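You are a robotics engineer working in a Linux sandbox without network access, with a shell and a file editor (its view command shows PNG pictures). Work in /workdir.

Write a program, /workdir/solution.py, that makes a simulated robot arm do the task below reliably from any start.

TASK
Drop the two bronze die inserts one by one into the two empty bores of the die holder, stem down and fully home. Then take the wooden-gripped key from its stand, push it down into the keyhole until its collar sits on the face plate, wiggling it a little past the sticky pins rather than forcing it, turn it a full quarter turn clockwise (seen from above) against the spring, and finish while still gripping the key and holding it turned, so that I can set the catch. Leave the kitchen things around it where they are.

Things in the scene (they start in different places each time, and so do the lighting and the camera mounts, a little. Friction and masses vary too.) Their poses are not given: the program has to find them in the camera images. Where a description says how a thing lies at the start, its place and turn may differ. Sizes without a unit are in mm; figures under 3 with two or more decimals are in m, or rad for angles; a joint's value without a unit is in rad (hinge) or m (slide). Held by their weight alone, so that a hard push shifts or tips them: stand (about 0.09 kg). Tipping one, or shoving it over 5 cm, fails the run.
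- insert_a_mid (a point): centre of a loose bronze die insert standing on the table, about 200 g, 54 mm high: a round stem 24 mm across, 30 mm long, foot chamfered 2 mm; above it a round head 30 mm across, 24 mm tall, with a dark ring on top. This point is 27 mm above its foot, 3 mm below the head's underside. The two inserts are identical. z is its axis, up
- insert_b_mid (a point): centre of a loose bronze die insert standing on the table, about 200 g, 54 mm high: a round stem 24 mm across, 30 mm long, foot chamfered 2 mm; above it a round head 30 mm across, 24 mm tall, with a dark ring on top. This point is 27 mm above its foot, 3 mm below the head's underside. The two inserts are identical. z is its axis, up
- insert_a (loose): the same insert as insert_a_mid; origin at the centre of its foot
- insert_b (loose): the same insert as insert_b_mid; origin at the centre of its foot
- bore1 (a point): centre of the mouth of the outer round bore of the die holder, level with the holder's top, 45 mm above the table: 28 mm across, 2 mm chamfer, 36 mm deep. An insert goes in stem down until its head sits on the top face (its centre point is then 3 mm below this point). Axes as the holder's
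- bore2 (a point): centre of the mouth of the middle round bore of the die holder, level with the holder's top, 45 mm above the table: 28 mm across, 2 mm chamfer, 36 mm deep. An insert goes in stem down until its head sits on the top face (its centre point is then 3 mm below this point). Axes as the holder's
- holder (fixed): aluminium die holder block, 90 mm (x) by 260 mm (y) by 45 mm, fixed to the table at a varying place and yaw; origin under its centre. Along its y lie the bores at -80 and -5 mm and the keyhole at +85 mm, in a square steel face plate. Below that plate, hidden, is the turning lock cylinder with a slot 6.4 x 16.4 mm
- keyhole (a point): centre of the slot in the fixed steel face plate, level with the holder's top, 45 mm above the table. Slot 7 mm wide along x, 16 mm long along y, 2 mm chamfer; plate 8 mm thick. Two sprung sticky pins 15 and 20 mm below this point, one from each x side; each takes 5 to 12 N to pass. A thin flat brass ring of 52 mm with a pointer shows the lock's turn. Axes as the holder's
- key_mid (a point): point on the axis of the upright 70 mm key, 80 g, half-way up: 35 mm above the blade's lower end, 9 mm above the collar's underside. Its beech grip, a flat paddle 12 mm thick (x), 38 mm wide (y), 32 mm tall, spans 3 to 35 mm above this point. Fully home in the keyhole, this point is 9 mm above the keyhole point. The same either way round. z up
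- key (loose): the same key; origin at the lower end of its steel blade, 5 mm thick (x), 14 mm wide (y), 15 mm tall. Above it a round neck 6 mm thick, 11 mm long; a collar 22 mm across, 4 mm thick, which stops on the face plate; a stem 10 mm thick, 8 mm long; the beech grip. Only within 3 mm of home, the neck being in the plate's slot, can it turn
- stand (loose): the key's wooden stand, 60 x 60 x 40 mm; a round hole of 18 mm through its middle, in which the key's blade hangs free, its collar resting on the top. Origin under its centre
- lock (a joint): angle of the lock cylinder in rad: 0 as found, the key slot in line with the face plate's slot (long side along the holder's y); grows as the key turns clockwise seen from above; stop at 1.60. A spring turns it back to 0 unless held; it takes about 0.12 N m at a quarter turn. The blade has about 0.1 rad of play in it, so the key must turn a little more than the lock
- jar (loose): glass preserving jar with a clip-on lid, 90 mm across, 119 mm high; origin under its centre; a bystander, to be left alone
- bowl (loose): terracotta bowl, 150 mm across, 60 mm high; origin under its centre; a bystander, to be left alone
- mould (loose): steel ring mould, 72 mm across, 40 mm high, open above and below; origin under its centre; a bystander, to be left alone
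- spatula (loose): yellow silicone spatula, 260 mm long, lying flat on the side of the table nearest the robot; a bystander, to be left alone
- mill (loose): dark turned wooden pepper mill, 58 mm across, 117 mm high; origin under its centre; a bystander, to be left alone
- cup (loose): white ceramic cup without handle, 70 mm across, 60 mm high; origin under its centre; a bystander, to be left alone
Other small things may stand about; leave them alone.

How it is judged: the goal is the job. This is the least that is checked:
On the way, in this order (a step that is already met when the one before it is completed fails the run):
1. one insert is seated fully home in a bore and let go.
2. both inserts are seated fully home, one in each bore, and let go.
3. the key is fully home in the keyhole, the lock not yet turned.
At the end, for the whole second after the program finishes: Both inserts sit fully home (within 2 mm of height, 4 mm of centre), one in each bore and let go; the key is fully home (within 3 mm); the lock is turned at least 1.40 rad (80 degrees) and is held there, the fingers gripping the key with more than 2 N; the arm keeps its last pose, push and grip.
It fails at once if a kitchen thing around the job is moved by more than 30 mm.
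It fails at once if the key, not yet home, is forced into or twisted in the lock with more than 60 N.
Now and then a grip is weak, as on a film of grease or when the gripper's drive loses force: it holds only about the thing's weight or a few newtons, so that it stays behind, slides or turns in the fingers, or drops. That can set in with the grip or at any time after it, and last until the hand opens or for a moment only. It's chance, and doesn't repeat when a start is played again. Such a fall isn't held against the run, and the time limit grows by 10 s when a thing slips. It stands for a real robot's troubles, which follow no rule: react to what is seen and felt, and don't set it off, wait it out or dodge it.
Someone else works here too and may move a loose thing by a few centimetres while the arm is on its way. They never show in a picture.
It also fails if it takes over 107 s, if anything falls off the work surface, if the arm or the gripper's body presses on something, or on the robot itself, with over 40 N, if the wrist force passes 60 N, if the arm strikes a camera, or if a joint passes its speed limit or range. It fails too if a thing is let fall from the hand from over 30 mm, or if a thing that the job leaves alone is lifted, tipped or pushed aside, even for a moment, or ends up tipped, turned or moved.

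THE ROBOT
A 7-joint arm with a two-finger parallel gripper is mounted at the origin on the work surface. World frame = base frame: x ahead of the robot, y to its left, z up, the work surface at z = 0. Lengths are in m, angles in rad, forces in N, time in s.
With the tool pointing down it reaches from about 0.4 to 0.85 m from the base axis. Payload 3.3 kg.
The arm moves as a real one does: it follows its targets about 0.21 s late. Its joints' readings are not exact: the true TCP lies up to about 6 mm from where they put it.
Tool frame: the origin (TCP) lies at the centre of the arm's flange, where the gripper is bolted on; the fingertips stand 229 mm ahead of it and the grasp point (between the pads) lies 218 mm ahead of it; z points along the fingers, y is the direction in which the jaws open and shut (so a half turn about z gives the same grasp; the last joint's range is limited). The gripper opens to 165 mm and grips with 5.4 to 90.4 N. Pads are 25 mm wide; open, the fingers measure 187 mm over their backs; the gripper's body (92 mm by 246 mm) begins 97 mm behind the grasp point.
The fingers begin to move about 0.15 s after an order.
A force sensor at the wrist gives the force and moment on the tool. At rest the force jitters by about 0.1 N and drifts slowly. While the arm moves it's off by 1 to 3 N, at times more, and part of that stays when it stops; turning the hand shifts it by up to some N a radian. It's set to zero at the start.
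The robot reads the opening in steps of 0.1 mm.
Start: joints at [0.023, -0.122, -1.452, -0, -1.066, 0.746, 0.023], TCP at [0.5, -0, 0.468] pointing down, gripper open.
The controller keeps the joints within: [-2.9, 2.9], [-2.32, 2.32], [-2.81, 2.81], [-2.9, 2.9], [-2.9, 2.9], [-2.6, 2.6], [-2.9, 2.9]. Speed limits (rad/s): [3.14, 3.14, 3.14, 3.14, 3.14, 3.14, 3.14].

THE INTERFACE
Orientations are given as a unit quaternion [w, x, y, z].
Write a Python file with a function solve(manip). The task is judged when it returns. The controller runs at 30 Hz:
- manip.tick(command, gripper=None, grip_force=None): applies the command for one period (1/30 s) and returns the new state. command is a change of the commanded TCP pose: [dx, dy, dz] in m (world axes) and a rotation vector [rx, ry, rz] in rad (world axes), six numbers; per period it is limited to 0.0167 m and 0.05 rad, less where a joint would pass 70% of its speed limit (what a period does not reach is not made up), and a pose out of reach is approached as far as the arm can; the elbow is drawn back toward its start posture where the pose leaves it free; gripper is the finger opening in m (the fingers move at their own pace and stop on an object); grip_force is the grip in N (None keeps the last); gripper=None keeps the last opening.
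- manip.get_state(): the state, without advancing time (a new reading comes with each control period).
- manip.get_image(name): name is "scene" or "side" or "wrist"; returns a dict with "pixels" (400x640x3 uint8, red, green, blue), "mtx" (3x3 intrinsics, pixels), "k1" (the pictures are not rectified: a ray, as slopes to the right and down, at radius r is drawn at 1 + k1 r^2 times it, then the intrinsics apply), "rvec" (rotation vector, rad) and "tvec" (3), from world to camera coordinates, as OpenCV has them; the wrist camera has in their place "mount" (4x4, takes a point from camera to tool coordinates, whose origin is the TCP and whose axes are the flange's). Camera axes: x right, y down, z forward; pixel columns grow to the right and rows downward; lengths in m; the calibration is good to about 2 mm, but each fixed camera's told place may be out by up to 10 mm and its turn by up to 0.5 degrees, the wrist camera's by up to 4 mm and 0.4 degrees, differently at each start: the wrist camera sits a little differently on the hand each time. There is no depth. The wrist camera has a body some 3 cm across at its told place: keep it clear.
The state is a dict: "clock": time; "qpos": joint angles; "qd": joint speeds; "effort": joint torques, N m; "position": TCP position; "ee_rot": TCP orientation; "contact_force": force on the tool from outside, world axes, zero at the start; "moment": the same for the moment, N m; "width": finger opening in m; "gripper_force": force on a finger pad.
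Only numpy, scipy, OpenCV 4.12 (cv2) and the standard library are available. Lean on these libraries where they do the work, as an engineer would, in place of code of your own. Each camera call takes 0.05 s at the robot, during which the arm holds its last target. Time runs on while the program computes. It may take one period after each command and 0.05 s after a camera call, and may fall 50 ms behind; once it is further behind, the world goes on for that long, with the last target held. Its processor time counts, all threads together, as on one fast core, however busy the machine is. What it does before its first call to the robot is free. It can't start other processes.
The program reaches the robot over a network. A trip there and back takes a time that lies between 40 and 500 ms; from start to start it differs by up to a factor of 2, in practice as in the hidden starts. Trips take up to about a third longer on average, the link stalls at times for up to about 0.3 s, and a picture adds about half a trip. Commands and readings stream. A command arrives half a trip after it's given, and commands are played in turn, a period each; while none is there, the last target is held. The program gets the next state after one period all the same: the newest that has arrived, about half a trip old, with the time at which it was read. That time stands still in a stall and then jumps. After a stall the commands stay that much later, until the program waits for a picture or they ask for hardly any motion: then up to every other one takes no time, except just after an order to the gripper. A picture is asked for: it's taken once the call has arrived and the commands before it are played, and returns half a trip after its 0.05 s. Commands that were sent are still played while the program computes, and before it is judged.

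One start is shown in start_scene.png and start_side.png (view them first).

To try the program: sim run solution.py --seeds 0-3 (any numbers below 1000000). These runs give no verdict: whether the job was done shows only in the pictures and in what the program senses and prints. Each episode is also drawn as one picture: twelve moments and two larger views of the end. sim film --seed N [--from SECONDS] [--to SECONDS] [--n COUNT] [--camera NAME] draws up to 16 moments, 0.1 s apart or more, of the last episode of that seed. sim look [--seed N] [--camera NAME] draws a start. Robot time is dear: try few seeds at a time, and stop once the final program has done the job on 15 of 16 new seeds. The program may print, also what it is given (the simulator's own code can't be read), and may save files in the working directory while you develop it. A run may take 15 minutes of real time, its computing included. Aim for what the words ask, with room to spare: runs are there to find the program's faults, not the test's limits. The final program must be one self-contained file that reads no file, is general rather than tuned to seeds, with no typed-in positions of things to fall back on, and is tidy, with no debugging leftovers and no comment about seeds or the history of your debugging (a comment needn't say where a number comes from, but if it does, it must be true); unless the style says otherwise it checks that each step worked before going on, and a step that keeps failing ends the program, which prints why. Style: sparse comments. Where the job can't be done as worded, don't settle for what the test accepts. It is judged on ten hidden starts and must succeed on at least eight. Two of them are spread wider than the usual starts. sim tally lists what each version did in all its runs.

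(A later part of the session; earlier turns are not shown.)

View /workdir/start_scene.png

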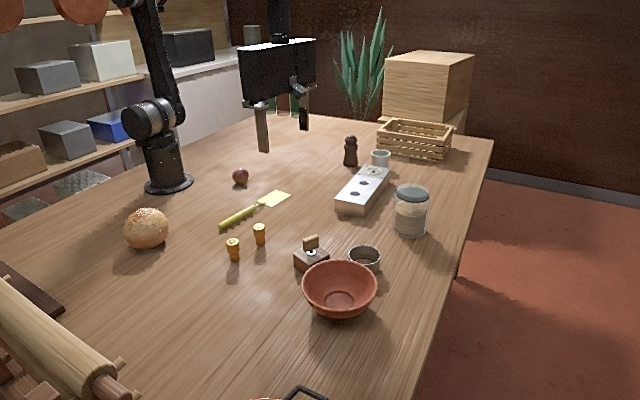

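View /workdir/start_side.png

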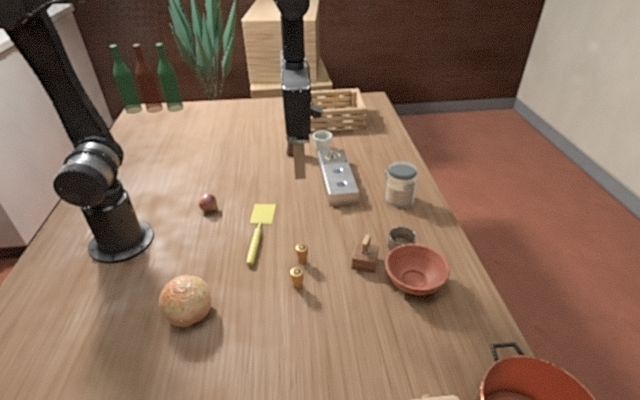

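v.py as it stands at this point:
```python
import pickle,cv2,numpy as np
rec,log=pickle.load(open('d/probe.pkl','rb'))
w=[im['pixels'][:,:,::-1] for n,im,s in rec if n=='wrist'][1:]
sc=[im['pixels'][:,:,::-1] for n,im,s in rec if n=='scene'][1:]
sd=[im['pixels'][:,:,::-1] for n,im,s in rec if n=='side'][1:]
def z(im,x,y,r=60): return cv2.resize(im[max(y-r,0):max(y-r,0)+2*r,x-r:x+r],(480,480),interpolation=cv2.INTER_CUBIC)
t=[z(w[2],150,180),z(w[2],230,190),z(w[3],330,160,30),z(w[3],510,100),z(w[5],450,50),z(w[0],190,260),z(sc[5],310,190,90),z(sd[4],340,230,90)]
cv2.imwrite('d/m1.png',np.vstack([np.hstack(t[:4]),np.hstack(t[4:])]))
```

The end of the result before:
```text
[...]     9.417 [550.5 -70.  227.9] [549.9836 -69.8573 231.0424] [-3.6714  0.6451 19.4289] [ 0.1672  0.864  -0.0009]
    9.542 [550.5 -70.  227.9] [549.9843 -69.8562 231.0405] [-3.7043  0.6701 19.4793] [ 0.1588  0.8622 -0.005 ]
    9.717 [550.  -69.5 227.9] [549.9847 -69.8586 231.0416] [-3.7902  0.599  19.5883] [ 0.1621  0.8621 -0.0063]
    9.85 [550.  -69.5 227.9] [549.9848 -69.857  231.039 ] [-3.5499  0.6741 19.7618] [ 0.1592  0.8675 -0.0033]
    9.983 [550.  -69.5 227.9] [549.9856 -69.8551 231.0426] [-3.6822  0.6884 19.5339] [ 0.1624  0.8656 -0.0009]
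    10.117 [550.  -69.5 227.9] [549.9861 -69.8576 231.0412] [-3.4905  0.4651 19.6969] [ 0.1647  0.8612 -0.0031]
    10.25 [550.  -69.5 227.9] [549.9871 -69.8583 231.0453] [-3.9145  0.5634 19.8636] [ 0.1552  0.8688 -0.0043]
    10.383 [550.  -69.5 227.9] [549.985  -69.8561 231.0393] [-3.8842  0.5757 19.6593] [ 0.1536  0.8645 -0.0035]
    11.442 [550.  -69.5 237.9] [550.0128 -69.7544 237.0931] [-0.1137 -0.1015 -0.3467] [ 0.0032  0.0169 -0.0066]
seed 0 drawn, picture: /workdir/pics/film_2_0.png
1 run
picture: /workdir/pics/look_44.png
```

```bash
cd /workdir; cat > p1_vision.py <<'E'
"""Seat two die inserts in the holder, then push the key home and hold it turned."""
from collections import namedtuple

import cv2
import numpy as np
from scipy.optimize import least_squares
from scipy.spatial.transform import Rotation

cv2.setNumThreads(1)

DT = 1 / 30
TIP = 0.229                     # flange to fingertips
HOLDER_TOP = 0.045
HOLDER_SIZE = (0.090, 0.260)
BORES_Y = (-0.080, -0.005)
KEYHOLE_Y = 0.085
INSERT_TOP, INSERT_STEM, INSERT_HEAD = 0.054, 0.030, 0.030
STAND_TOP, STAND_SIDE = 0.040, 0.060
KEY_LENGTH, KEY_DEPTH = 0.070, 0.026
KEY_TOP = STAND_TOP - KEY_DEPTH + KEY_LENGTH
PADDLE = (0.012, 0.038)

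Found = namedtuple("Found", "score xy yaw")


class Failure(Exception):
    pass


def rot2(a):
    return np.array([[np.cos(a), -np.sin(a)], [np.sin(a), np.cos(a)]])


def wrap(a, period=2 * np.pi):
    return (a + period / 2) % period - period / 2


def at(xy, z):
    xy = np.asarray(xy, float)
    return np.concatenate([xy, np.full(xy.shape[:-1] + (1,), z)], -1)


def tool_rotation(state):
    return Rotation.from_quat(state["ee_rot"], scalar_first=True)


# ---------------------------------------------------------------- pictures

class View:
    """A wrist picture with the pose it was taken from."""

    def __init__(self, image, state, correction=np.zeros(3)):
        self.rgb = image["pixels"].astype(np.float32)
        self.K, self.k1 = np.array(image["mtx"]), image["k1"]
        self.mount = np.array(image["mount"])
        self.tool_p, self.tool_R = np.array(state["position"]), tool_rotation(state).as_matrix()
        self.R = self.tool_R @ self.mount[:3, :3]
        self.correct(correction)
        rows, cols = np.indices(self.rgb.shape[:2])
        right, down = (cols - self.K[0, 2]) / self.K[0, 0], (rows - self.K[1, 2]) / self.K[1, 1]
        beside_fingers = (down < 0.28) & (np.abs(right) > 0.28 + 5 * state["width"])
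        self.clear = ((down < -0.07) | ((down < 0.03) & (np.abs(right) > 0.28)) | beside_fingers)

    def correct(self, correction):
        self.eye = self.tool_p + self.tool_R @ (self.mount[:3, 3] + correction)

    def project(self, points):
        c = (points - self.eye) @ self.R
        s = c[..., :2] / np.maximum(c[..., 2:], 1e-3)
        s = s * (1 + self.k1 * np.minimum((s * s).sum(-1, keepdims=True), 3))
        return s * np.diag(self.K)[:2] + self.K[:2, 2]

    def ground(self, pixels, z):
        """Where the rays through the pixels meet the level z."""
        px = np.asarray(pixels, float).reshape(-1, 1, 2)
        s = cv2.undistortPoints(px, self.K, np.array([self.k1, 0, 0, 0]))[:, 0]
        rays = at(s, 1.0) @ self.R.T
        return self.eye[:2] + rays[:, :2] * ((z - self.eye[2]) / rays[:, 2])[:, None]

    def sample(self, xy, z):
        """Colours at a 2-D array of places on the level z, and which of them are in sight."""
        px = self.project(at(xy, z)).astype(np.float32)
        rgb = cv2.remap(self.rgb, px, None, cv2.INTER_LINEAR, borderMode=cv2.BORDER_REPLICATE)
        return rgb, cv2.remap(self.clear.view(np.uint8), px, None, cv2.INTER_NEAREST) > 0

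    def grid(self, z, step, around=None, radius=0.0):
        """World places covering what is in sight on the level z, or a square of it."""
        if around is None:
            h, w = self.clear.shape
            corners = self.ground([[0, 0], [w, 0], [0, 0.7 * h], [w, 0.7 * h]], z)
            lo, hi = corners.min(0), corners.max(0)
        else:
            lo, hi = around - radius, around + radius
        return np.dstack(np.meshgrid(np.arange(lo[0], hi[0], step), np.arange(lo[1], hi[1], step)))

    def table_colour(self):
        return np.median(self.rgb[::6, ::6][self.clear[::6, ::6]], axis=0)


def brightness(rgb):
    return np.log(rgb.mean(-1) + 8)


def warmth(rgb):
    return (rgb[..., 0] - rgb[..., 2]) / (rgb[..., 0] + rgb[..., 2] + 16)


def redness(rgb):
    return (rgb[..., 0] - rgb[..., 1]) / (rgb[..., 0] + rgb[..., 1] + 16)


def yellowness(rgb):
    return rgb[..., 1] - rgb[..., 2]


def kernel_grid(radius, step, yaw=0.0):
    n = int(np.ceil(radius / step))
    xy = np.dstack(np.meshgrid(*[np.arange(-n, n + 1) * step] * 2)) @ rot2(yaw)
    return xy[..., 0], xy[..., 1]


def box_distance(x, y, size):
    return np.maximum(np.abs(x) - size[0] / 2, np.abs(y) - size[1] / 2)


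def mean_over(image, region):
    return cv2.filter2D(image.astype(np.float32), -1, (region / region.sum()).astype(np.float32),
                        borderType=cv2.BORDER_CONSTANT)


def peaks(score, grid, floor, apart, yaws=None):
    score, found = score.copy(), []
    while len(found) < 6:
        i = np.unravel_index(np.argmax(score), score.shape)
        if score[i] < floor:
            break
        found.append(Found(float(score[i]), grid[i], 0.0 if yaws is None else float(yaws[i])))
        score[np.linalg.norm(grid - grid[i], axis=-1) < apart] = -np.inf
    return found


def edge_points(view, points, normals, z, reach, signal):
    """Move each point along its normal to where signal(colours) is highest; returns pixels."""
    step = 0.0002
    t = np.arange(-reach, reach + step / 2, step)
    rgb, seen = view.sample(points[:, None] + normals[:, None] * t[:, None], z)
    response = signal(rgb)
    best = response.argmax(1)
    top = response.max(1, keepdims=True)
    near = np.abs(t - t[best][:, None]) < 0.0012
    weight = np.maximum(response - 0.5 * top, 0) * near + 1e-12
    shift = (weight * t).sum(1) / weight.sum(1)
    good = seen.all(1) & (best > 1) & (best < len(t) - 2) & (top[:, 0] > 0)
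    return view.project(at(points + normals * shift[:, None], z)), good


def fall(values):
    return -cv2.GaussianBlur(np.gradient(values, axis=1).astype(np.float32), (0, 0), 2, sigmaY=0.01)


def circle_outline(centre, radius, n):
    a = np.linspace(0, 2 * np.pi, n, endpoint=False)
    normals = np.c_[np.cos(a), np.sin(a)]
    return np.asarray(centre) + radius * normals, normals


def box_outline(size, spacing, margin):
    points, normals = [], []
    for axis in (0, 1):
        half = size[1 - axis] / 2 - margin
        for sign in (-1, 1):
            normal = sign * np.eye(2)[axis]
            for t in np.linspace(-half, half, int(2 * half / spacing) + 1):
                points.append(normal * size[axis] / 2 + t * np.eye(2)[1 - axis])
                normals.append(normal)
    return np.array(points), np.array(normals)


def fit_outline(view, found, z, parts, reaches, turns=True):
    """Fit a flat shape to the picture. Each part is (points, normals, signal) and may be
    evenly larger or smaller than drawn. The score is the share of its points that agree."""
    pose = np.r_[found.xy, found.yaw, np.zeros(len(parts))]
    points, normals = (np.vstack([p[i] for p in parts]) for i in (0, 1))
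    part = np.concatenate([np.full(len(p[0]), i) for i, p in enumerate(parts)])
    for reach in reaches:
        R = rot2(pose[2])
        hits = [edge_points(view, (p + n * grow) @ R.T + pose[:2], n @ R.T, z, reach, signal)
                for (p, n, signal), grow in zip(parts, pose[3:])]
        good = np.concatenate([h[1] for h in hits])
        if good.mean() < 0.3:
            return Found(0.0, found.xy, found.yaw)
        seen = view.ground(np.vstack([h[0] for h in hits]), z)

        def miss(q):
            local = (seen - q[:2]) @ rot2(q[2])
            return 1e3 * (((local - points) * normals).sum(1) - q[3:][part])[good]

        def residual(q):
            return np.r_[miss(q), 200 * q[3:], 0 if turns else 1e3 * (q[2] - found.yaw)]

        pose = least_squares(residual, pose, loss="soft_l1", f_scale=0.3, x_scale=1e-3,
                             max_nfev=15).x
    return Found(float((np.abs(miss(pose)) < 0.8).sum() / len(points)), pose[:2], float(pose[2]))


# ---------------------------------------------------------------- the things

def find_inserts(view, z=INSERT_TOP, around=None, radius=0.08):
    """Upright inserts, by the dark ring on their yellow top."""
    step = 0.0012
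    grid = view.grid(z, step, around, radius)
    rgb, seen = view.sample(grid, z)
    r = np.hypot(*kernel_grid(0.0145, step))
    ring, rim = (r > 0.0045) & (r < 0.009), (r > 0.0095) & (r < 0.0145)
    pattern = np.where(ring, 0, np.where(r < 0.0145, 1, 0.6)).astype(np.float32)
    score = 1.0
    for channel in (yellowness(rgb), rgb[..., 0]):
        padded = np.pad(channel, len(r) // 2, mode="edge")
        match = cv2.matchTemplate(padded, cv2.GaussianBlur(pattern, (0, 0), 0.8), cv2.TM_CCOEFF_NORMED)
        score = np.minimum(score, match)
    yellow = yellowness(rgb)
    score[mean_over(yellow, rim) < 1.25 * np.maximum(mean_over(yellow, ring), 16)] = 0
    score[mean_over(seen, r < 0.011) < 0.99] = 0
    parts = [(*circle_outline((0, 0), 0.009, 32), lambda c: -fall(c[..., 0]))]
    fits = [fit_outline(view, f, z, parts, (0.003, 0.002), turns=False)._replace(score=f.score)
            for f in peaks(score, grid, 0.55, 0.025)]
    return fits


def find_holder(view):
    """The holder, as a grey oblong on the warm wood with two dark bores and a dark slot."""
    step = 0.003
    grid = view.grid(HOLDER_TOP, step)
    rgb, seen = view.sample(grid, HOLDER_TOP)
    grey = np.clip(1 - 2 * warmth(rgb) / warmth(view.table_colour()), -1, 1) * seen
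    light = brightness(rgb).astype(np.float32)
    spots = np.clip(cv2.medianBlur(cv2.resize(light, None, fx=0.25, fy=0.25), 5), 0, None)
    spots = np.clip(cv2.resize(spots, light.shape[::-1]) - light, -0.3, 0.3) / 0.3 * seen
    best = Found(0.0, None, 0.0)
    for yaw in np.arange(-np.pi / 2, np.pi / 2, np.radians(5)):
        x, y = kernel_grid(0.15, step, yaw)
        d = box_distance(x, y, HOLDER_SIZE)
        inside, outside = (d < 0) & (d > -0.022), (d > 0) & (d < 0.015)
        shape = cv2.filter2D(grey.astype(np.float32), -1, (inside / inside.sum() - outside / outside.sum())
                             .astype(np.float32), borderType=cv2.BORDER_CONSTANT) / 2
        i = np.unravel_index(np.argmax(shape), shape.shape)
        if shape[i] > best.score:
            best = Found(float(shape[i]), grid[i], yaw)
    if best.score < 0.45:
        return None
    return max((fit_holder(view, best._replace(yaw=best.yaw + flip)) for flip in (0, np.pi)),
               key=lambda f: f.score)


def fit_holder(view, guess):
    edge = (*box_outline(HOLDER_SIZE, 0.008, 0.006), lambda c: -fall(warmth(c)))
    ring = (*circle_outline((0, KEYHOLE_Y), 0.025, 48), lambda c: warmth(c) - warmth(c).mean(1, keepdims=True))
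    bores = [circle_outline((0, y), 0.0145, 20) for y in BORES_Y]
    bores = (*(np.vstack(b) for b in zip(*bores)), lambda c: -fall(brightness(c)))
    rough = fit_outline(view, guess, HOLDER_TOP, [edge], (0.012,))
    return fit_outline(view, rough, HOLDER_TOP, [edge, ring, bores], (0.005, 0.003))


def find_keys(view, around=None, radius=0.10):
    """The key's pale paddle above the middle of its reddish stand."""
    step = 0.002
    grid = view.grid(STAND_TOP, step, around, radius)
    table = view.table_colour()
    rgb, seen = view.sample(grid, STAND_TOP)
    red = redness(rgb) - redness(table)
    wood = (red > 0.02) & (red < 0.13) & seen
    r = np.hypot(*kernel_grid(0.056, step))
    stand = mean_over(wood, (r > 0.013) & (r < 0.030)) - mean_over(wood, (r > 0.046) & (r < 0.056))
    found = []
    for candidate in peaks(stand, grid, 0.2, 0.04)[:4]:
        near = view.grid(KEY_TOP, 0.0015, candidate.xy, 0.05)
        rgb, seen = view.sample(near, KEY_TOP)
        pale = np.clip(paleness(rgb) - paleness(table), -0.3, 0.45) * (warmth(rgb) > 0.3 * warmth(table))
        best = Found(0.0, None, 0.0)
        for yaw in np.arange(-np.pi / 2, np.pi / 2, np.radians(7.5)):
            d = box_distance(*kernel_grid(0.026, 0.0015, yaw), PADDLE)
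            inner = mean_over(pale * seen, d < 0)
            score = inner + np.minimum(inner - mean_over(pale * seen, (d > 0) & (d < 0.005)), inner + 0.1)
            score[np.linalg.norm(near - candidate.xy, axis=-1) > 0.02] = 0
            i = np.unravel_index(np.argmax(score), score.shape)
            if score[i] > best.score:
                best = Found(float(score[i]), near[i], yaw)
        if best.score > 0.2:
            found.append(best._replace(score=best.score * candidate.score))
    return sorted(found, key=lambda f: -f.score)


def paleness(rgb):
    return np.log(rgb[..., 1] + 8) - 2 * redness(rgb)


def fit_paddle(view, guess, z=KEY_TOP):
    parts = [(*box_outline(PADDLE, 0.001, 0.0025), lambda c: fall(paleness(c)))]
    return fit_outline(view, guess, z - 0.001, parts, (0.004, 0.0025, 0.002))
E
cat > t1.py <<'E'
import pickle,time,sys
exec(open('p1_vision.py').read())
rec,log=pickle.load(open('d/probe.pkl','rb'))
W=[(im,s) for n,im,s in rec if n=='wrist']
im0,s0=W[0]
items=W[:6]+[(dict(im0,pixels=cv2.imread(f'pics/look_{i}.png')[:,:,::-1]),s0) for i in list(range(3,12))+list(range(21,45))]
def draw(v,o,pts,z,c):
    cv2.polylines(o,[(v.project(at(pts,z))*16).astype(np.int32)],True,c,1,cv2.LINE_AA,4)
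def box(f,s): return np.array([[-1,-1],[1,-1],[1,1],[-1,1]])*np.array(s)/2@rot2(f.yaw).T+f.xy
out=[]
for k,(im,s) in enumerate(items):
    v=View(im,s); o=im['pixels'][:,:,::-1].copy()
    t=[time.process_time()]; I=find_inserts(v);t.append(time.process_time()); H=find_holder(v);t.append(time.process_time()); K=find_keys(v);t.append(time.process_time())
    f=lambda F:' '.join('(%.2f: %.3f %.3f %.0f)'%(x.score,*x.xy,np.degrees(x.yaw)) for x in F if x)
    print(k,np.diff(t).round(2),'I',f(I),'H',f([H]),'K',f(K))
    for i in I: draw(v,o,circle_outline(i.xy,.015,20)[0],INSERT_TOP,(255,0,0))
    if H: draw(v,o,box(H,HOLDER_SIZE),HOLDER_TOP,(0,0,255)); draw(v,o,circle_outline(H.xy+rot2(H.yaw)@[0,.085],.025,20)[0],HOLDER_TOP,(0,0,255))
    for j,x in enumerate(K): draw(v,o,box(x,PADDLE),KEY_TOP,(0,255,0) if j==0 else (255,0,255))
    cv2.putText(o,str(k),(5,20),0,.7,(255,255,255),2); out.append(o[:300])
while len(out)%15: out.append(out[0]*0)
for j in range(0,len(out),15): cv2.imwrite(f'd/m{j//15+1}.png',np.vstack([np.hstack(out[j+i:j+i+3]) for i in range(0,15,3)]))
E
OPENBLAS_NUM_THREADS=1 python3 t1.py
```

```text
0 [0.17 0.37 0.37] I (0.74: 0.544 -0.164 -0) H (0.65: 0.496 0.221 -16) K (0.22: 0.609 -0.340 -22)
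1 [0.18 0.37 0.38] I (0.83: 0.544 -0.164 -0) H (0.40: 0.496 0.221 -16) K (0.47: 0.605 -0.351 -37)
2 [0.18 0.36 0.37] I (0.69: 0.545 -0.163 0) H (0.76: 0.498 0.219 -16) K (0.38: 0.444 0.484 75)
3 [0.13 0.17 0.35] I (0.74: 0.545 -0.164 0) H  K 
4 [0.14 0.18 0.33] I (0.80: 0.543 -0.165 -0) H  K (0.50: 0.605 -0.352 -37)
5 [0.17 0.24 0.35] I  H  K 
6 [0.15 0.35 0.29] I (0.76: 0.550 -0.116 0) H (0.43: 0.478 0.258 16) K (0.35: 0.690 -0.190 -15)
7 [0.15 0.34 0.32] I (0.69: 0.525 -0.253 0) H (0.75: 0.666 0.164 12) K (0.38: 0.615 -0.276 0)
8 [0.15 0.19 0.3 ] I (0.70: 0.505 -0.182 0) H  K (0.41: 0.533 -0.275 0)
9 [0.17 0.32 0.31] I (0.78: 0.612 -0.033 -0) H (0.73: 0.551 0.110 -14) K (0.44: 0.615 -0.108 0) (0.17: 0.483 0.400 -15)
10 [0.14 0.25 0.3 ] I (0.71: 0.521 -0.128 -0) H (0.67: 0.513 0.227 -7) K 
11 [0.18 0.39 0.34] I (0.67: 0.601 -0.242 -0) H (0.72: 0.581 0.065 -4) K 
12 [0.14 0.34 0.37] I  H (0.77: 0.651 0.148 -9) K 
13 [0.15 0.32 0.28] I  H (0.83: 0.595 0.124 10) K (0.33: 0.546 -0.256 -7)
14 [0.13 0.24 0.32] I (0.59: 0.497 -0.321 0) H (0.83: 0.611 0.086 10) K (0.41: 0.647 -0.142 38)
15 [0.14 0.36 0.37] I  H (0.73: 0.514 0.190 -11) K (0.55: 0.682 -0.102 53)
16 [0.19 0.35 0.3 ] I (0.73: 0.527 -0.216 -0) H (0.71: 0.522 0.188 -16) K (0.40: 0.570 -0.278 0) (0.32: 0.570 -0.287 0)
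17 [0.14 0.26 0.27] I (0.71: 0.515 -0.218 0) H (0.58: 0.556 0.284 -11) K (0.24: 0.615 -0.197 -7)
18 [0.17 0.28 0.28] I (0.79: 0.576 -0.181 0) (0.67: 0.487 -0.252 0) H (0.74: 0.521 0.180 -8) K (0.28: 0.687 -0.209 -7)
19 [0.15 0.27 0.32] I (0.58: 0.507 -0.344 -0) H (0.79: 0.669 0.065 13) K (0.27: 0.576 -0.192 -7)
20 [0.15 0.29 0.28] I (0.77: 0.552 -0.114 -0) H (0.62: 0.545 0.293 -15) K (0.22: 0.701 -0.149 45)
21 [0.12 0.3  0.32] I  H (0.80: 0.630 0.183 -5) K (0.54: 0.545 -0.159 15)
22 [0.13 0.3  0.38] I  H (0.78: 0.541 0.132 -4) K (0.18: 0.640 -0.167 -30)
23 [0.2  0.3  0.31] I (0.66: 0.536 -0.362 -0) H (0.72: 0.585 0.183 -14) K (0.37: 0.596 -0.228 -7)
24 [0.17 0.23 0.36] I (0.82: 0.563 -0.089 -0) H  K (0.42: 0.605 -0.205 15)
25 [0.19 0.34 0.29] I (0.65: 0.569 -0.380 -0) H (0.77: 0.636 0.173 1) K (0.37: 0.559 -0.242 -7) (0.25: 0.558 -0.254 -7)
26 [0.16 0.32 0.36] I (0.62: 0.488 -0.284 -0) H (0.77: 0.607 0.269 -13) K (0.41: 0.582 -0.215 0) (0.29: 0.582 -0.219 0)
27 [0.16 0.23 0.31] I (0.71: 0.572 -0.227 -0) H  K 
28 [0.16 0.29 0.3 ] I (0.72: 0.544 -0.215 0) H (0.74: 0.525 0.134 -13) K 
29 [0.17 0.18 0.29] I (0.78: 0.571 -0.149 0) H  K (0.49: 0.658 -0.182 0) (0.12: 0.653 -0.158 23)
30 [0.16 0.31 0.28] I (0.73: 0.546 -0.152 0) (0.61: 0.511 -0.364 0) H (0.71: 0.584 0.207 -4) K (0.42: 0.616 -0.264 -7) (0.26: 0.616 -0.273 -15)
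31 [0.11 0.31 0.4 ] I  H (0.75: 0.574 0.249 8) K 
32 [0.19 0.3  0.34] I (0.76: 0.570 -0.167 -0) H (0.82: 0.602 0.229 -5) K (0.32: 0.556 -0.247 -22) (0.27: 0.552 -0.263 -22)
33 [0.19 0.3  0.33] I (0.77: 0.581 -0.021 0) (0.67: 0.517 -0.221 -0) H (0.73: 0.584 0.291 -15) K (0.36: 0.658 -0.249 0) (0.20: 0.655 -0.263 -22)
34 [0.16 0.22 0.33] I (0.82: 0.541 -0.030 -0) H  K (0.36: 0.624 -0.213 0)
35 [0.2  0.37 0.38] I (0.69: 0.587 -0.319 0) H (0.73: 0.611 0.239 4) K (0.48: 0.570 -0.243 30)
36 [0.19 0.34 0.37] I (0.79: 0.572 -0.159 0) H (0.85: 0.563 0.138 -0) K (0.48: 0.558 -0.279 -7) (0.08: 0.563 -0.262 -7)
37 [0.2  0.38 0.39] I (0.68: 0.574 -0.312 0) H (0.62: 0.498 0.275 -6) K (0.44: 0.564 -0.194 -7)
38 [0.15 0.37 0.36] I  H (0.82: 0.609 0.053 -8) K
```

View /workdir/d/m1.png

View /workdir/d/m2.png

View /workdir/d/m3.png

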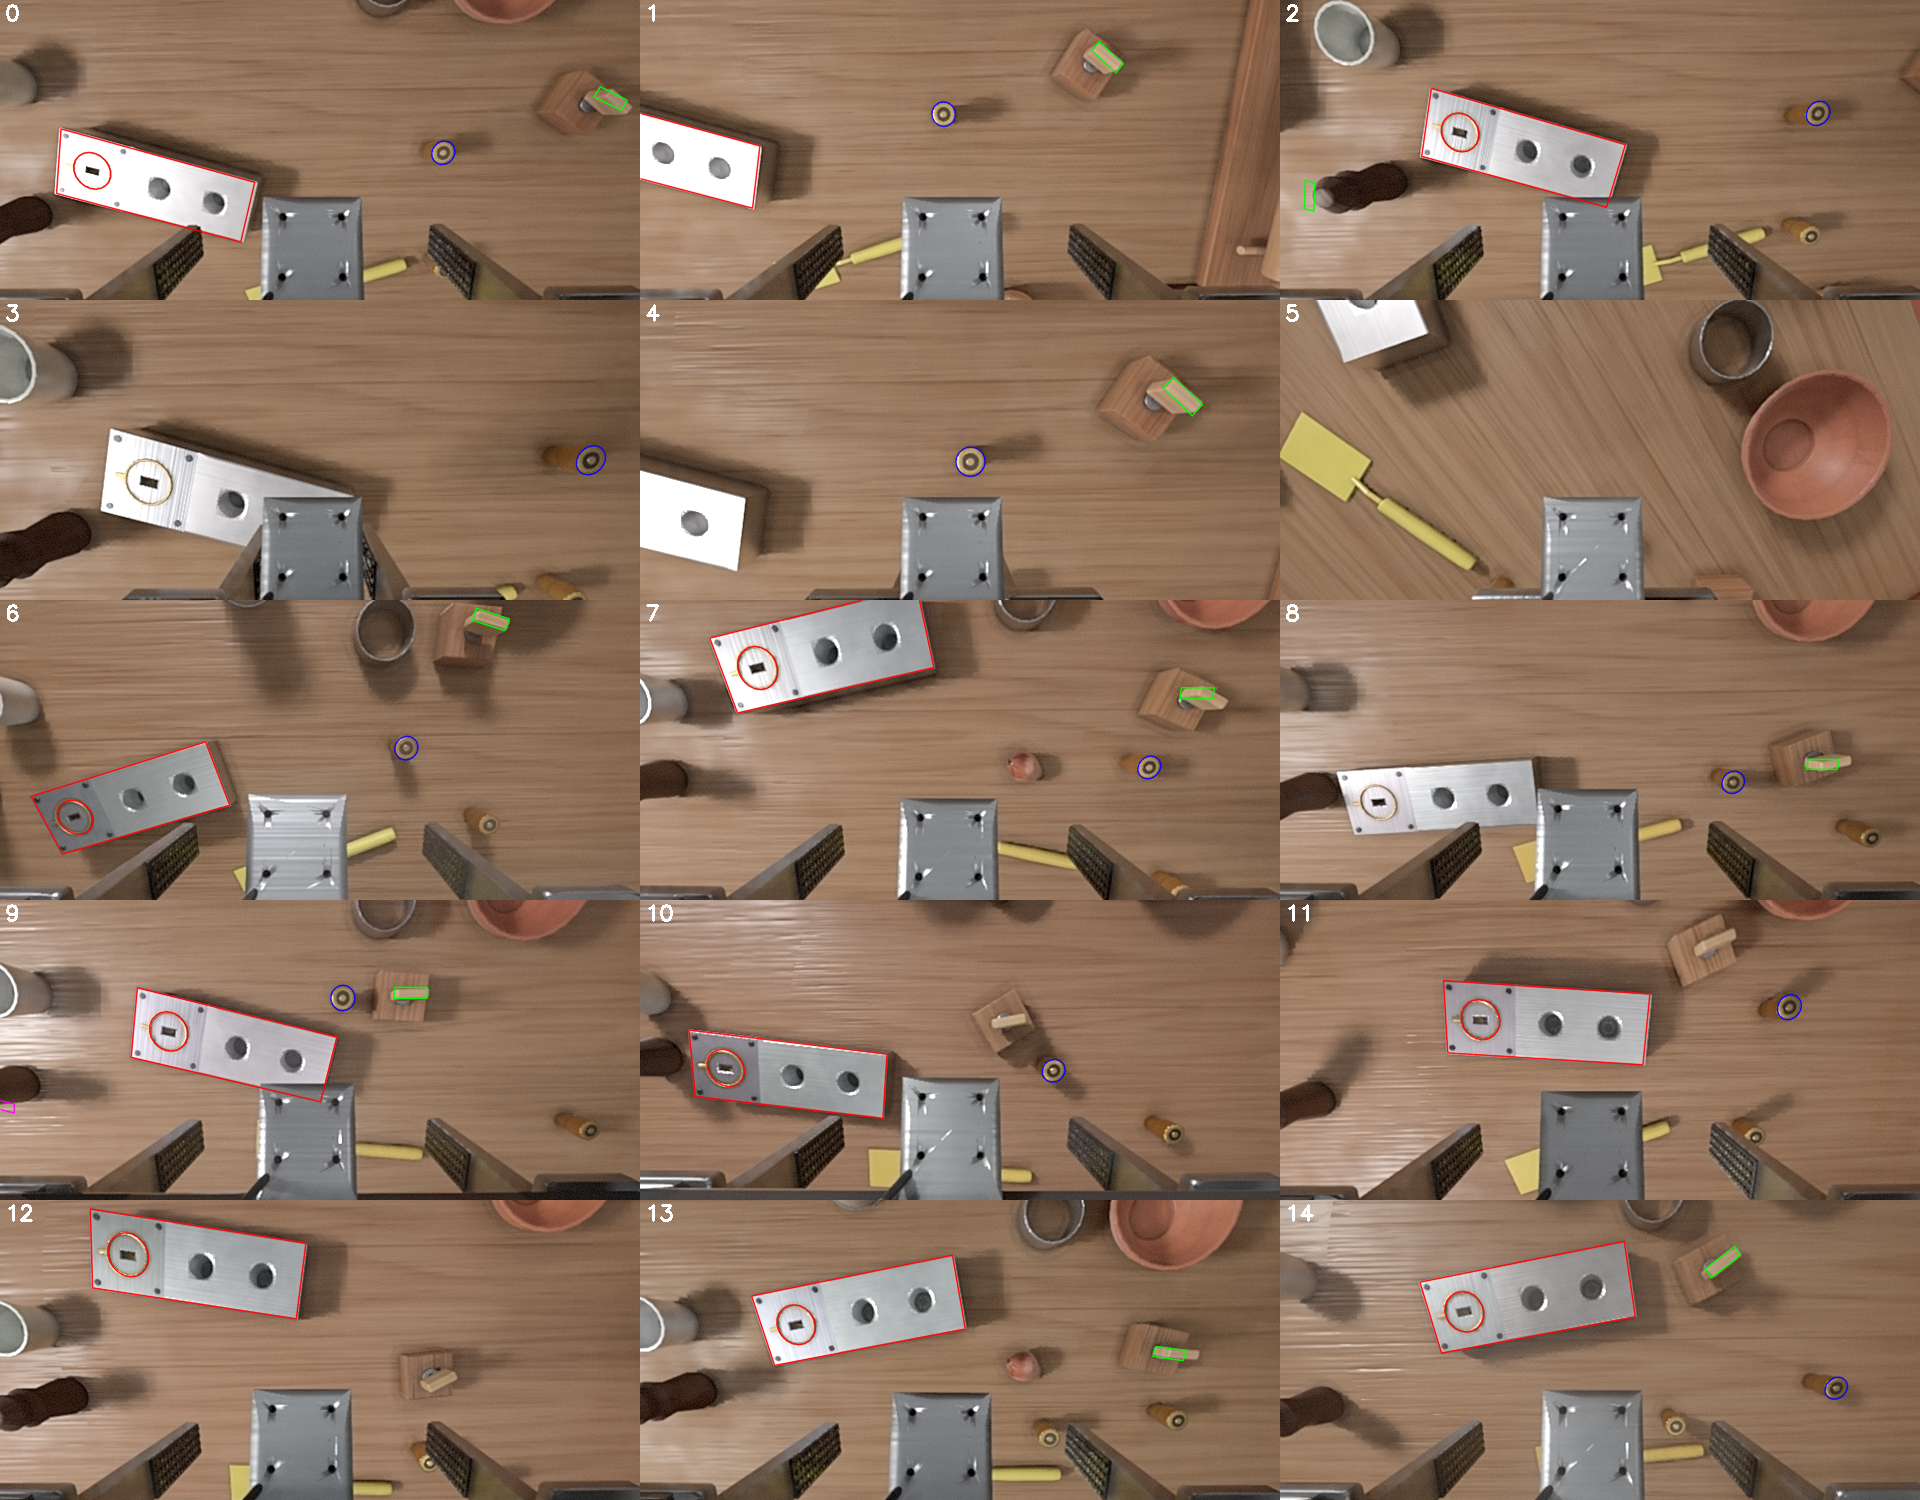

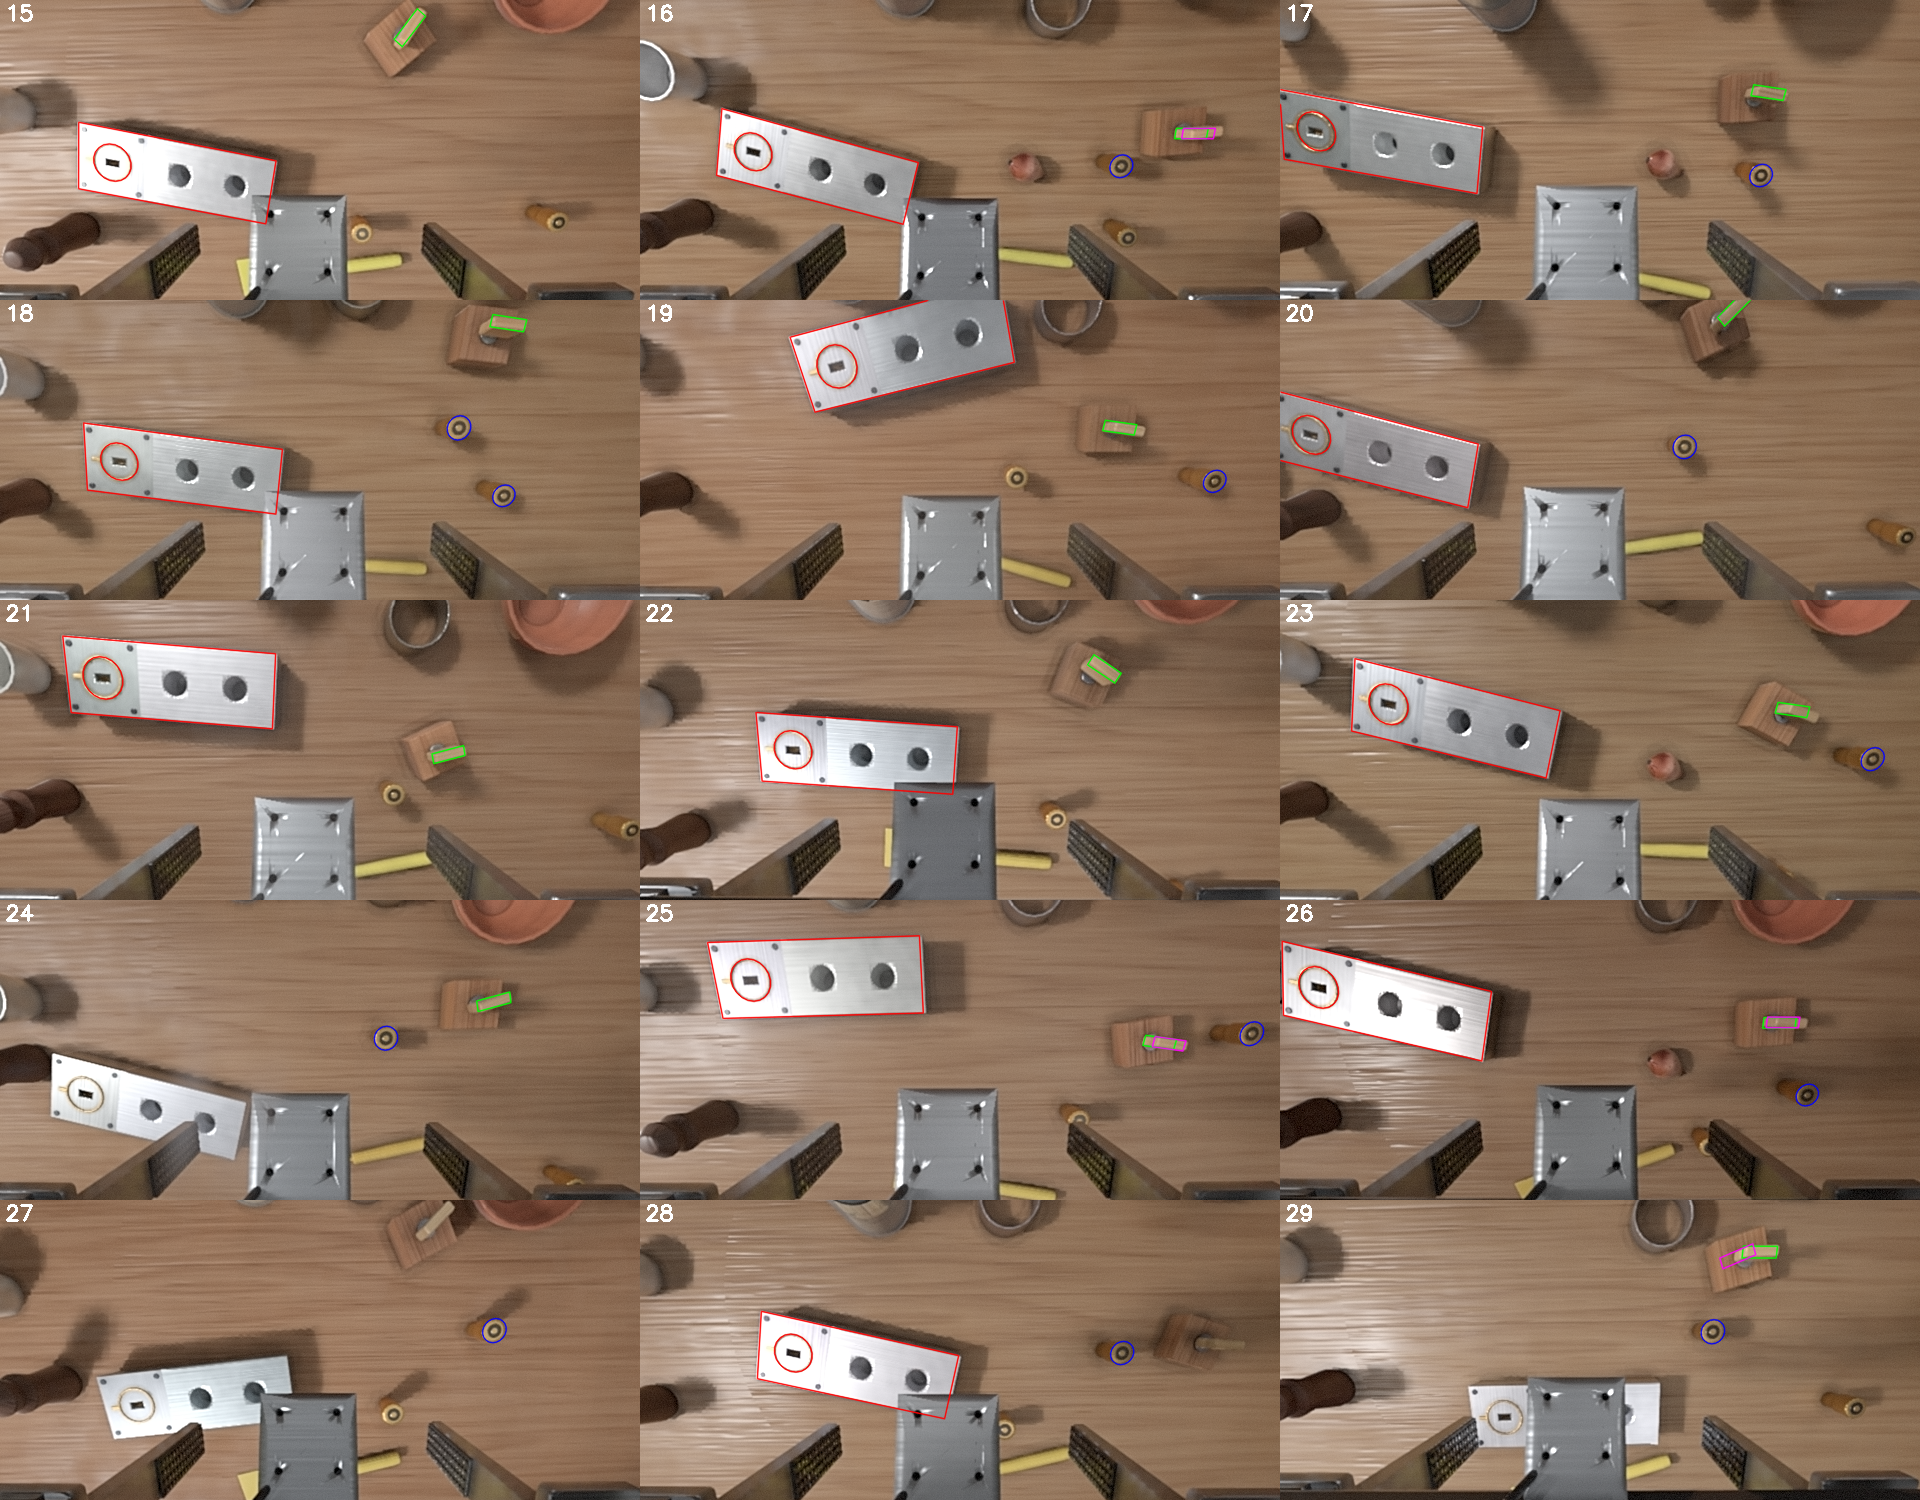

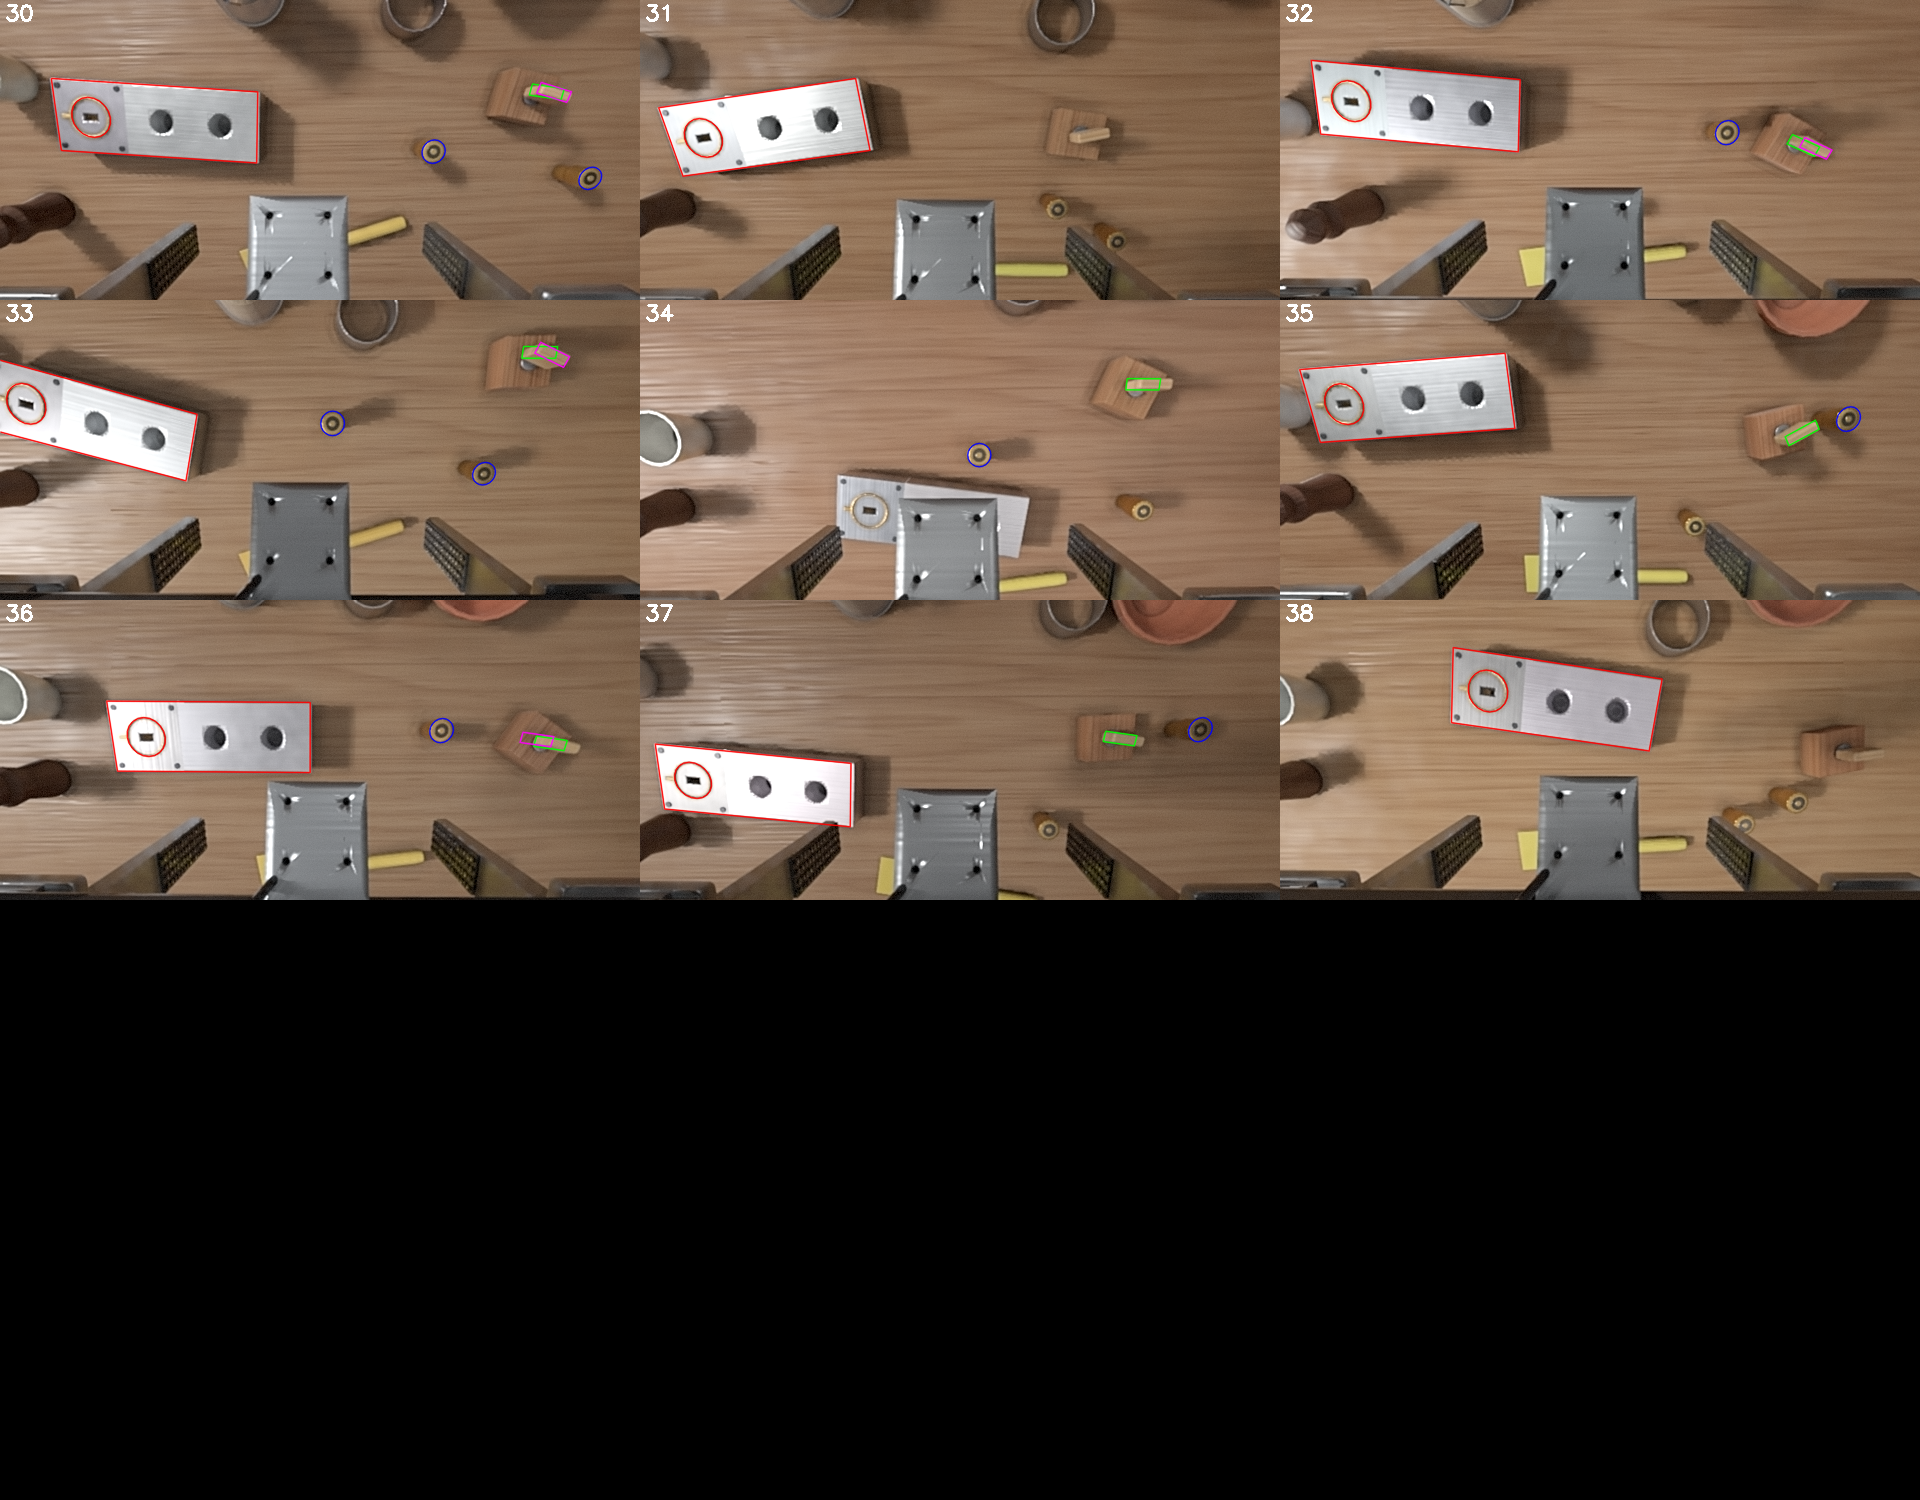

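```bash
cd /workdir; python3 - <<'E'
s=open('p1_vision.py').read()
s=s[:s.index('def find_keys')]
s=s.replace('''    light = brightness(rgb).astype(np.float32)
    spots = np.clip(cv2.medianBlur(cv2.resize(light, None, fx=0.25, fy=0.25), 5), 0, None)
    spots = np.clip(cv2.resize(spots, light.shape[::-1]) - light, -0.3, 0.3) / 0.3 * seen
''','').replace("on the warm wood with two dark bores and a dark slot","on the warm wood")
s=s.replace("PADDLE = (0.012, 0.038)","PADDLE, PADDLE_HEIGHT = (0.012, 0.038), 0.032")
s+='''def wood_tones(rgb):
    return np.stack([brightness(rgb), 3 * warmth(rgb), 6 * redness(rgb)], -1).astype(np.float32)


def box_corners(size, yaw):
    return np.array([[-1, -1], [1, -1], [1, 1], [-1, 1]]) * np.array(size) / 2 @ rot2(yaw).T


def match_outline(view, z, around, radius, outline, yaws):
    """How well the picture's edges follow the polygon outline(yaw), for each place near
    `around`. Edges across the outline count against it, so that wood grain cancels."""
    step = 0.001
    n = int(max(np.linalg.norm(outline(yaw), axis=1).max() for yaw in yaws) / step) + 2
    grid = view.grid(z, step, around, radius + n * step)
    rgb, seen = view.sample(grid, z)
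    gy, gx = np.gradient(cv2.GaussianBlur(wood_tones(rgb), (0, 0), 1.0), axis=(0, 1))
    energy = ((gx * gx + gy * gy).sum(-1) + 0.025 ** 2)[..., None]
    field = np.dstack([(gx * gx - gy * gy).sum(-1), (2 * gx * gy).sum(-1)]) / energy * seen[..., None]
    scores = []
    for yaw in yaws:
        kernel = np.zeros((2 * n + 1, 2 * n + 1, 2), np.float32)
        corners = outline(yaw) / step + n
        for a, b in zip(corners, np.roll(corners, 1, 0)):
            angle = 2 * np.arctan2(*(b - a)[::-1])
            cv2.line(kernel, np.rint(a).astype(int), np.rint(b).astype(int), (-np.cos(angle), -np.sin(angle)))
        match = cv2.matchTemplate(field.astype(np.float32), kernel, cv2.TM_CCORR)
        scores.append(match / kernel.any(-1).sum())
    return np.max(scores, 0), yaws[np.argmax(scores, 0)], grid[n:-n, n:-n]


def match_paddle(view, around, top, radius):
    def silhouette(yaw):
        corners, eye = box_corners(PADDLE, yaw), view.eye[:2] - around
        shrink = (view.eye[2] - top) / (view.eye[2] - top + PADDLE_HEIGHT)
        both = np.vstack([corners, eye + (corners - eye) * shrink])
        return cv2.convexHull(both.astype(np.float32))[:, 0]

    return match_outline(view, top, around, radius, silhouette, np.radians(np.arange(-90, 90, 6)))


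def find_keys(view, around=None, radius=0.08):
    """The key in its stand: a speck of steel in warm wood, under a paddle, amid a square."""
    step = 0.002
    grid = view.grid(STAND_TOP, step, around, radius)
    rgb, seen = view.sample(grid, STAND_TOP)
    cold = np.clip(0.75 - warmth(rgb) / warmth(view.table_colour()), 0, 0.75) * seen
    r = np.hypot(*kernel_grid(0.028, step))
    speck = mean_over(cold, r < 0.012) - 4 * mean_over(cold, (r > 0.016) & (r < 0.028))
    found = []
    for collar in peaks(speck, grid, 0.015, 0.03):
        stand, _, places = match_outline(view, STAND_TOP, collar.xy, 0.014,
                                         lambda yaw: box_corners((STAND_SIDE,) * 2, yaw),
                                         np.radians(np.arange(0, 90, 5)))
        paddle, yaws, _ = match_paddle(view, collar.xy, KEY_TOP, 0.014)
        stand = cv2.resize(cv2.dilate(stand, np.ones((7, 7))), paddle.shape[::-1])
        found += peaks(np.sqrt(np.maximum(stand, 0) * np.maximum(paddle, 0)), places, 0.2, 1.0, yaws)
    return sorted(found, key=lambda f: -f.score)


def fit_paddle(view, guess, top=KEY_TOP):
    def contrast(rgb):
        tones = wood_tones(rgb)
        return np.sqrt(sum(fall(tones[..., i]) ** 2 for i in range(3)))

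    parts = [(*box_outline(PADDLE, 0.001, 0.0025), contrast)]
    return fit_outline(view, guess, top - 0.001, parts, (0.003, 0.002, 0.0015))
'''
open('p1_vision.py','w').write(s)
E
OPENBLAS_NUM_THREADS=1 python3 t1.py | sed 's/I .* K/K/'
```

```text
Traceback (most recent call last):
  File "/workdir/t1.py", line 13, in <module>
    t=[time.process_time()]; I=find_inserts(v);t.append(time.process_time()); H=find_holder(v);t.append(time.process_time()); K=find_keys(v);t.append(time.process_time())
                                                                                                                                ~~~~~~~~~^^^
  File "<string>", line 314, in find_keys
  File "<string>", line 298, in match_paddle
  File "<string>", line 285, in match_outline
cv2.error: OpenCV(4.12.0) :-1: error: (-5:Bad argument) in function 'line'
> Overload resolution failed:
>  - Scalar value for argument 'color' is not numeric
>  - Scalar value for argument 'color' is not numeric
```

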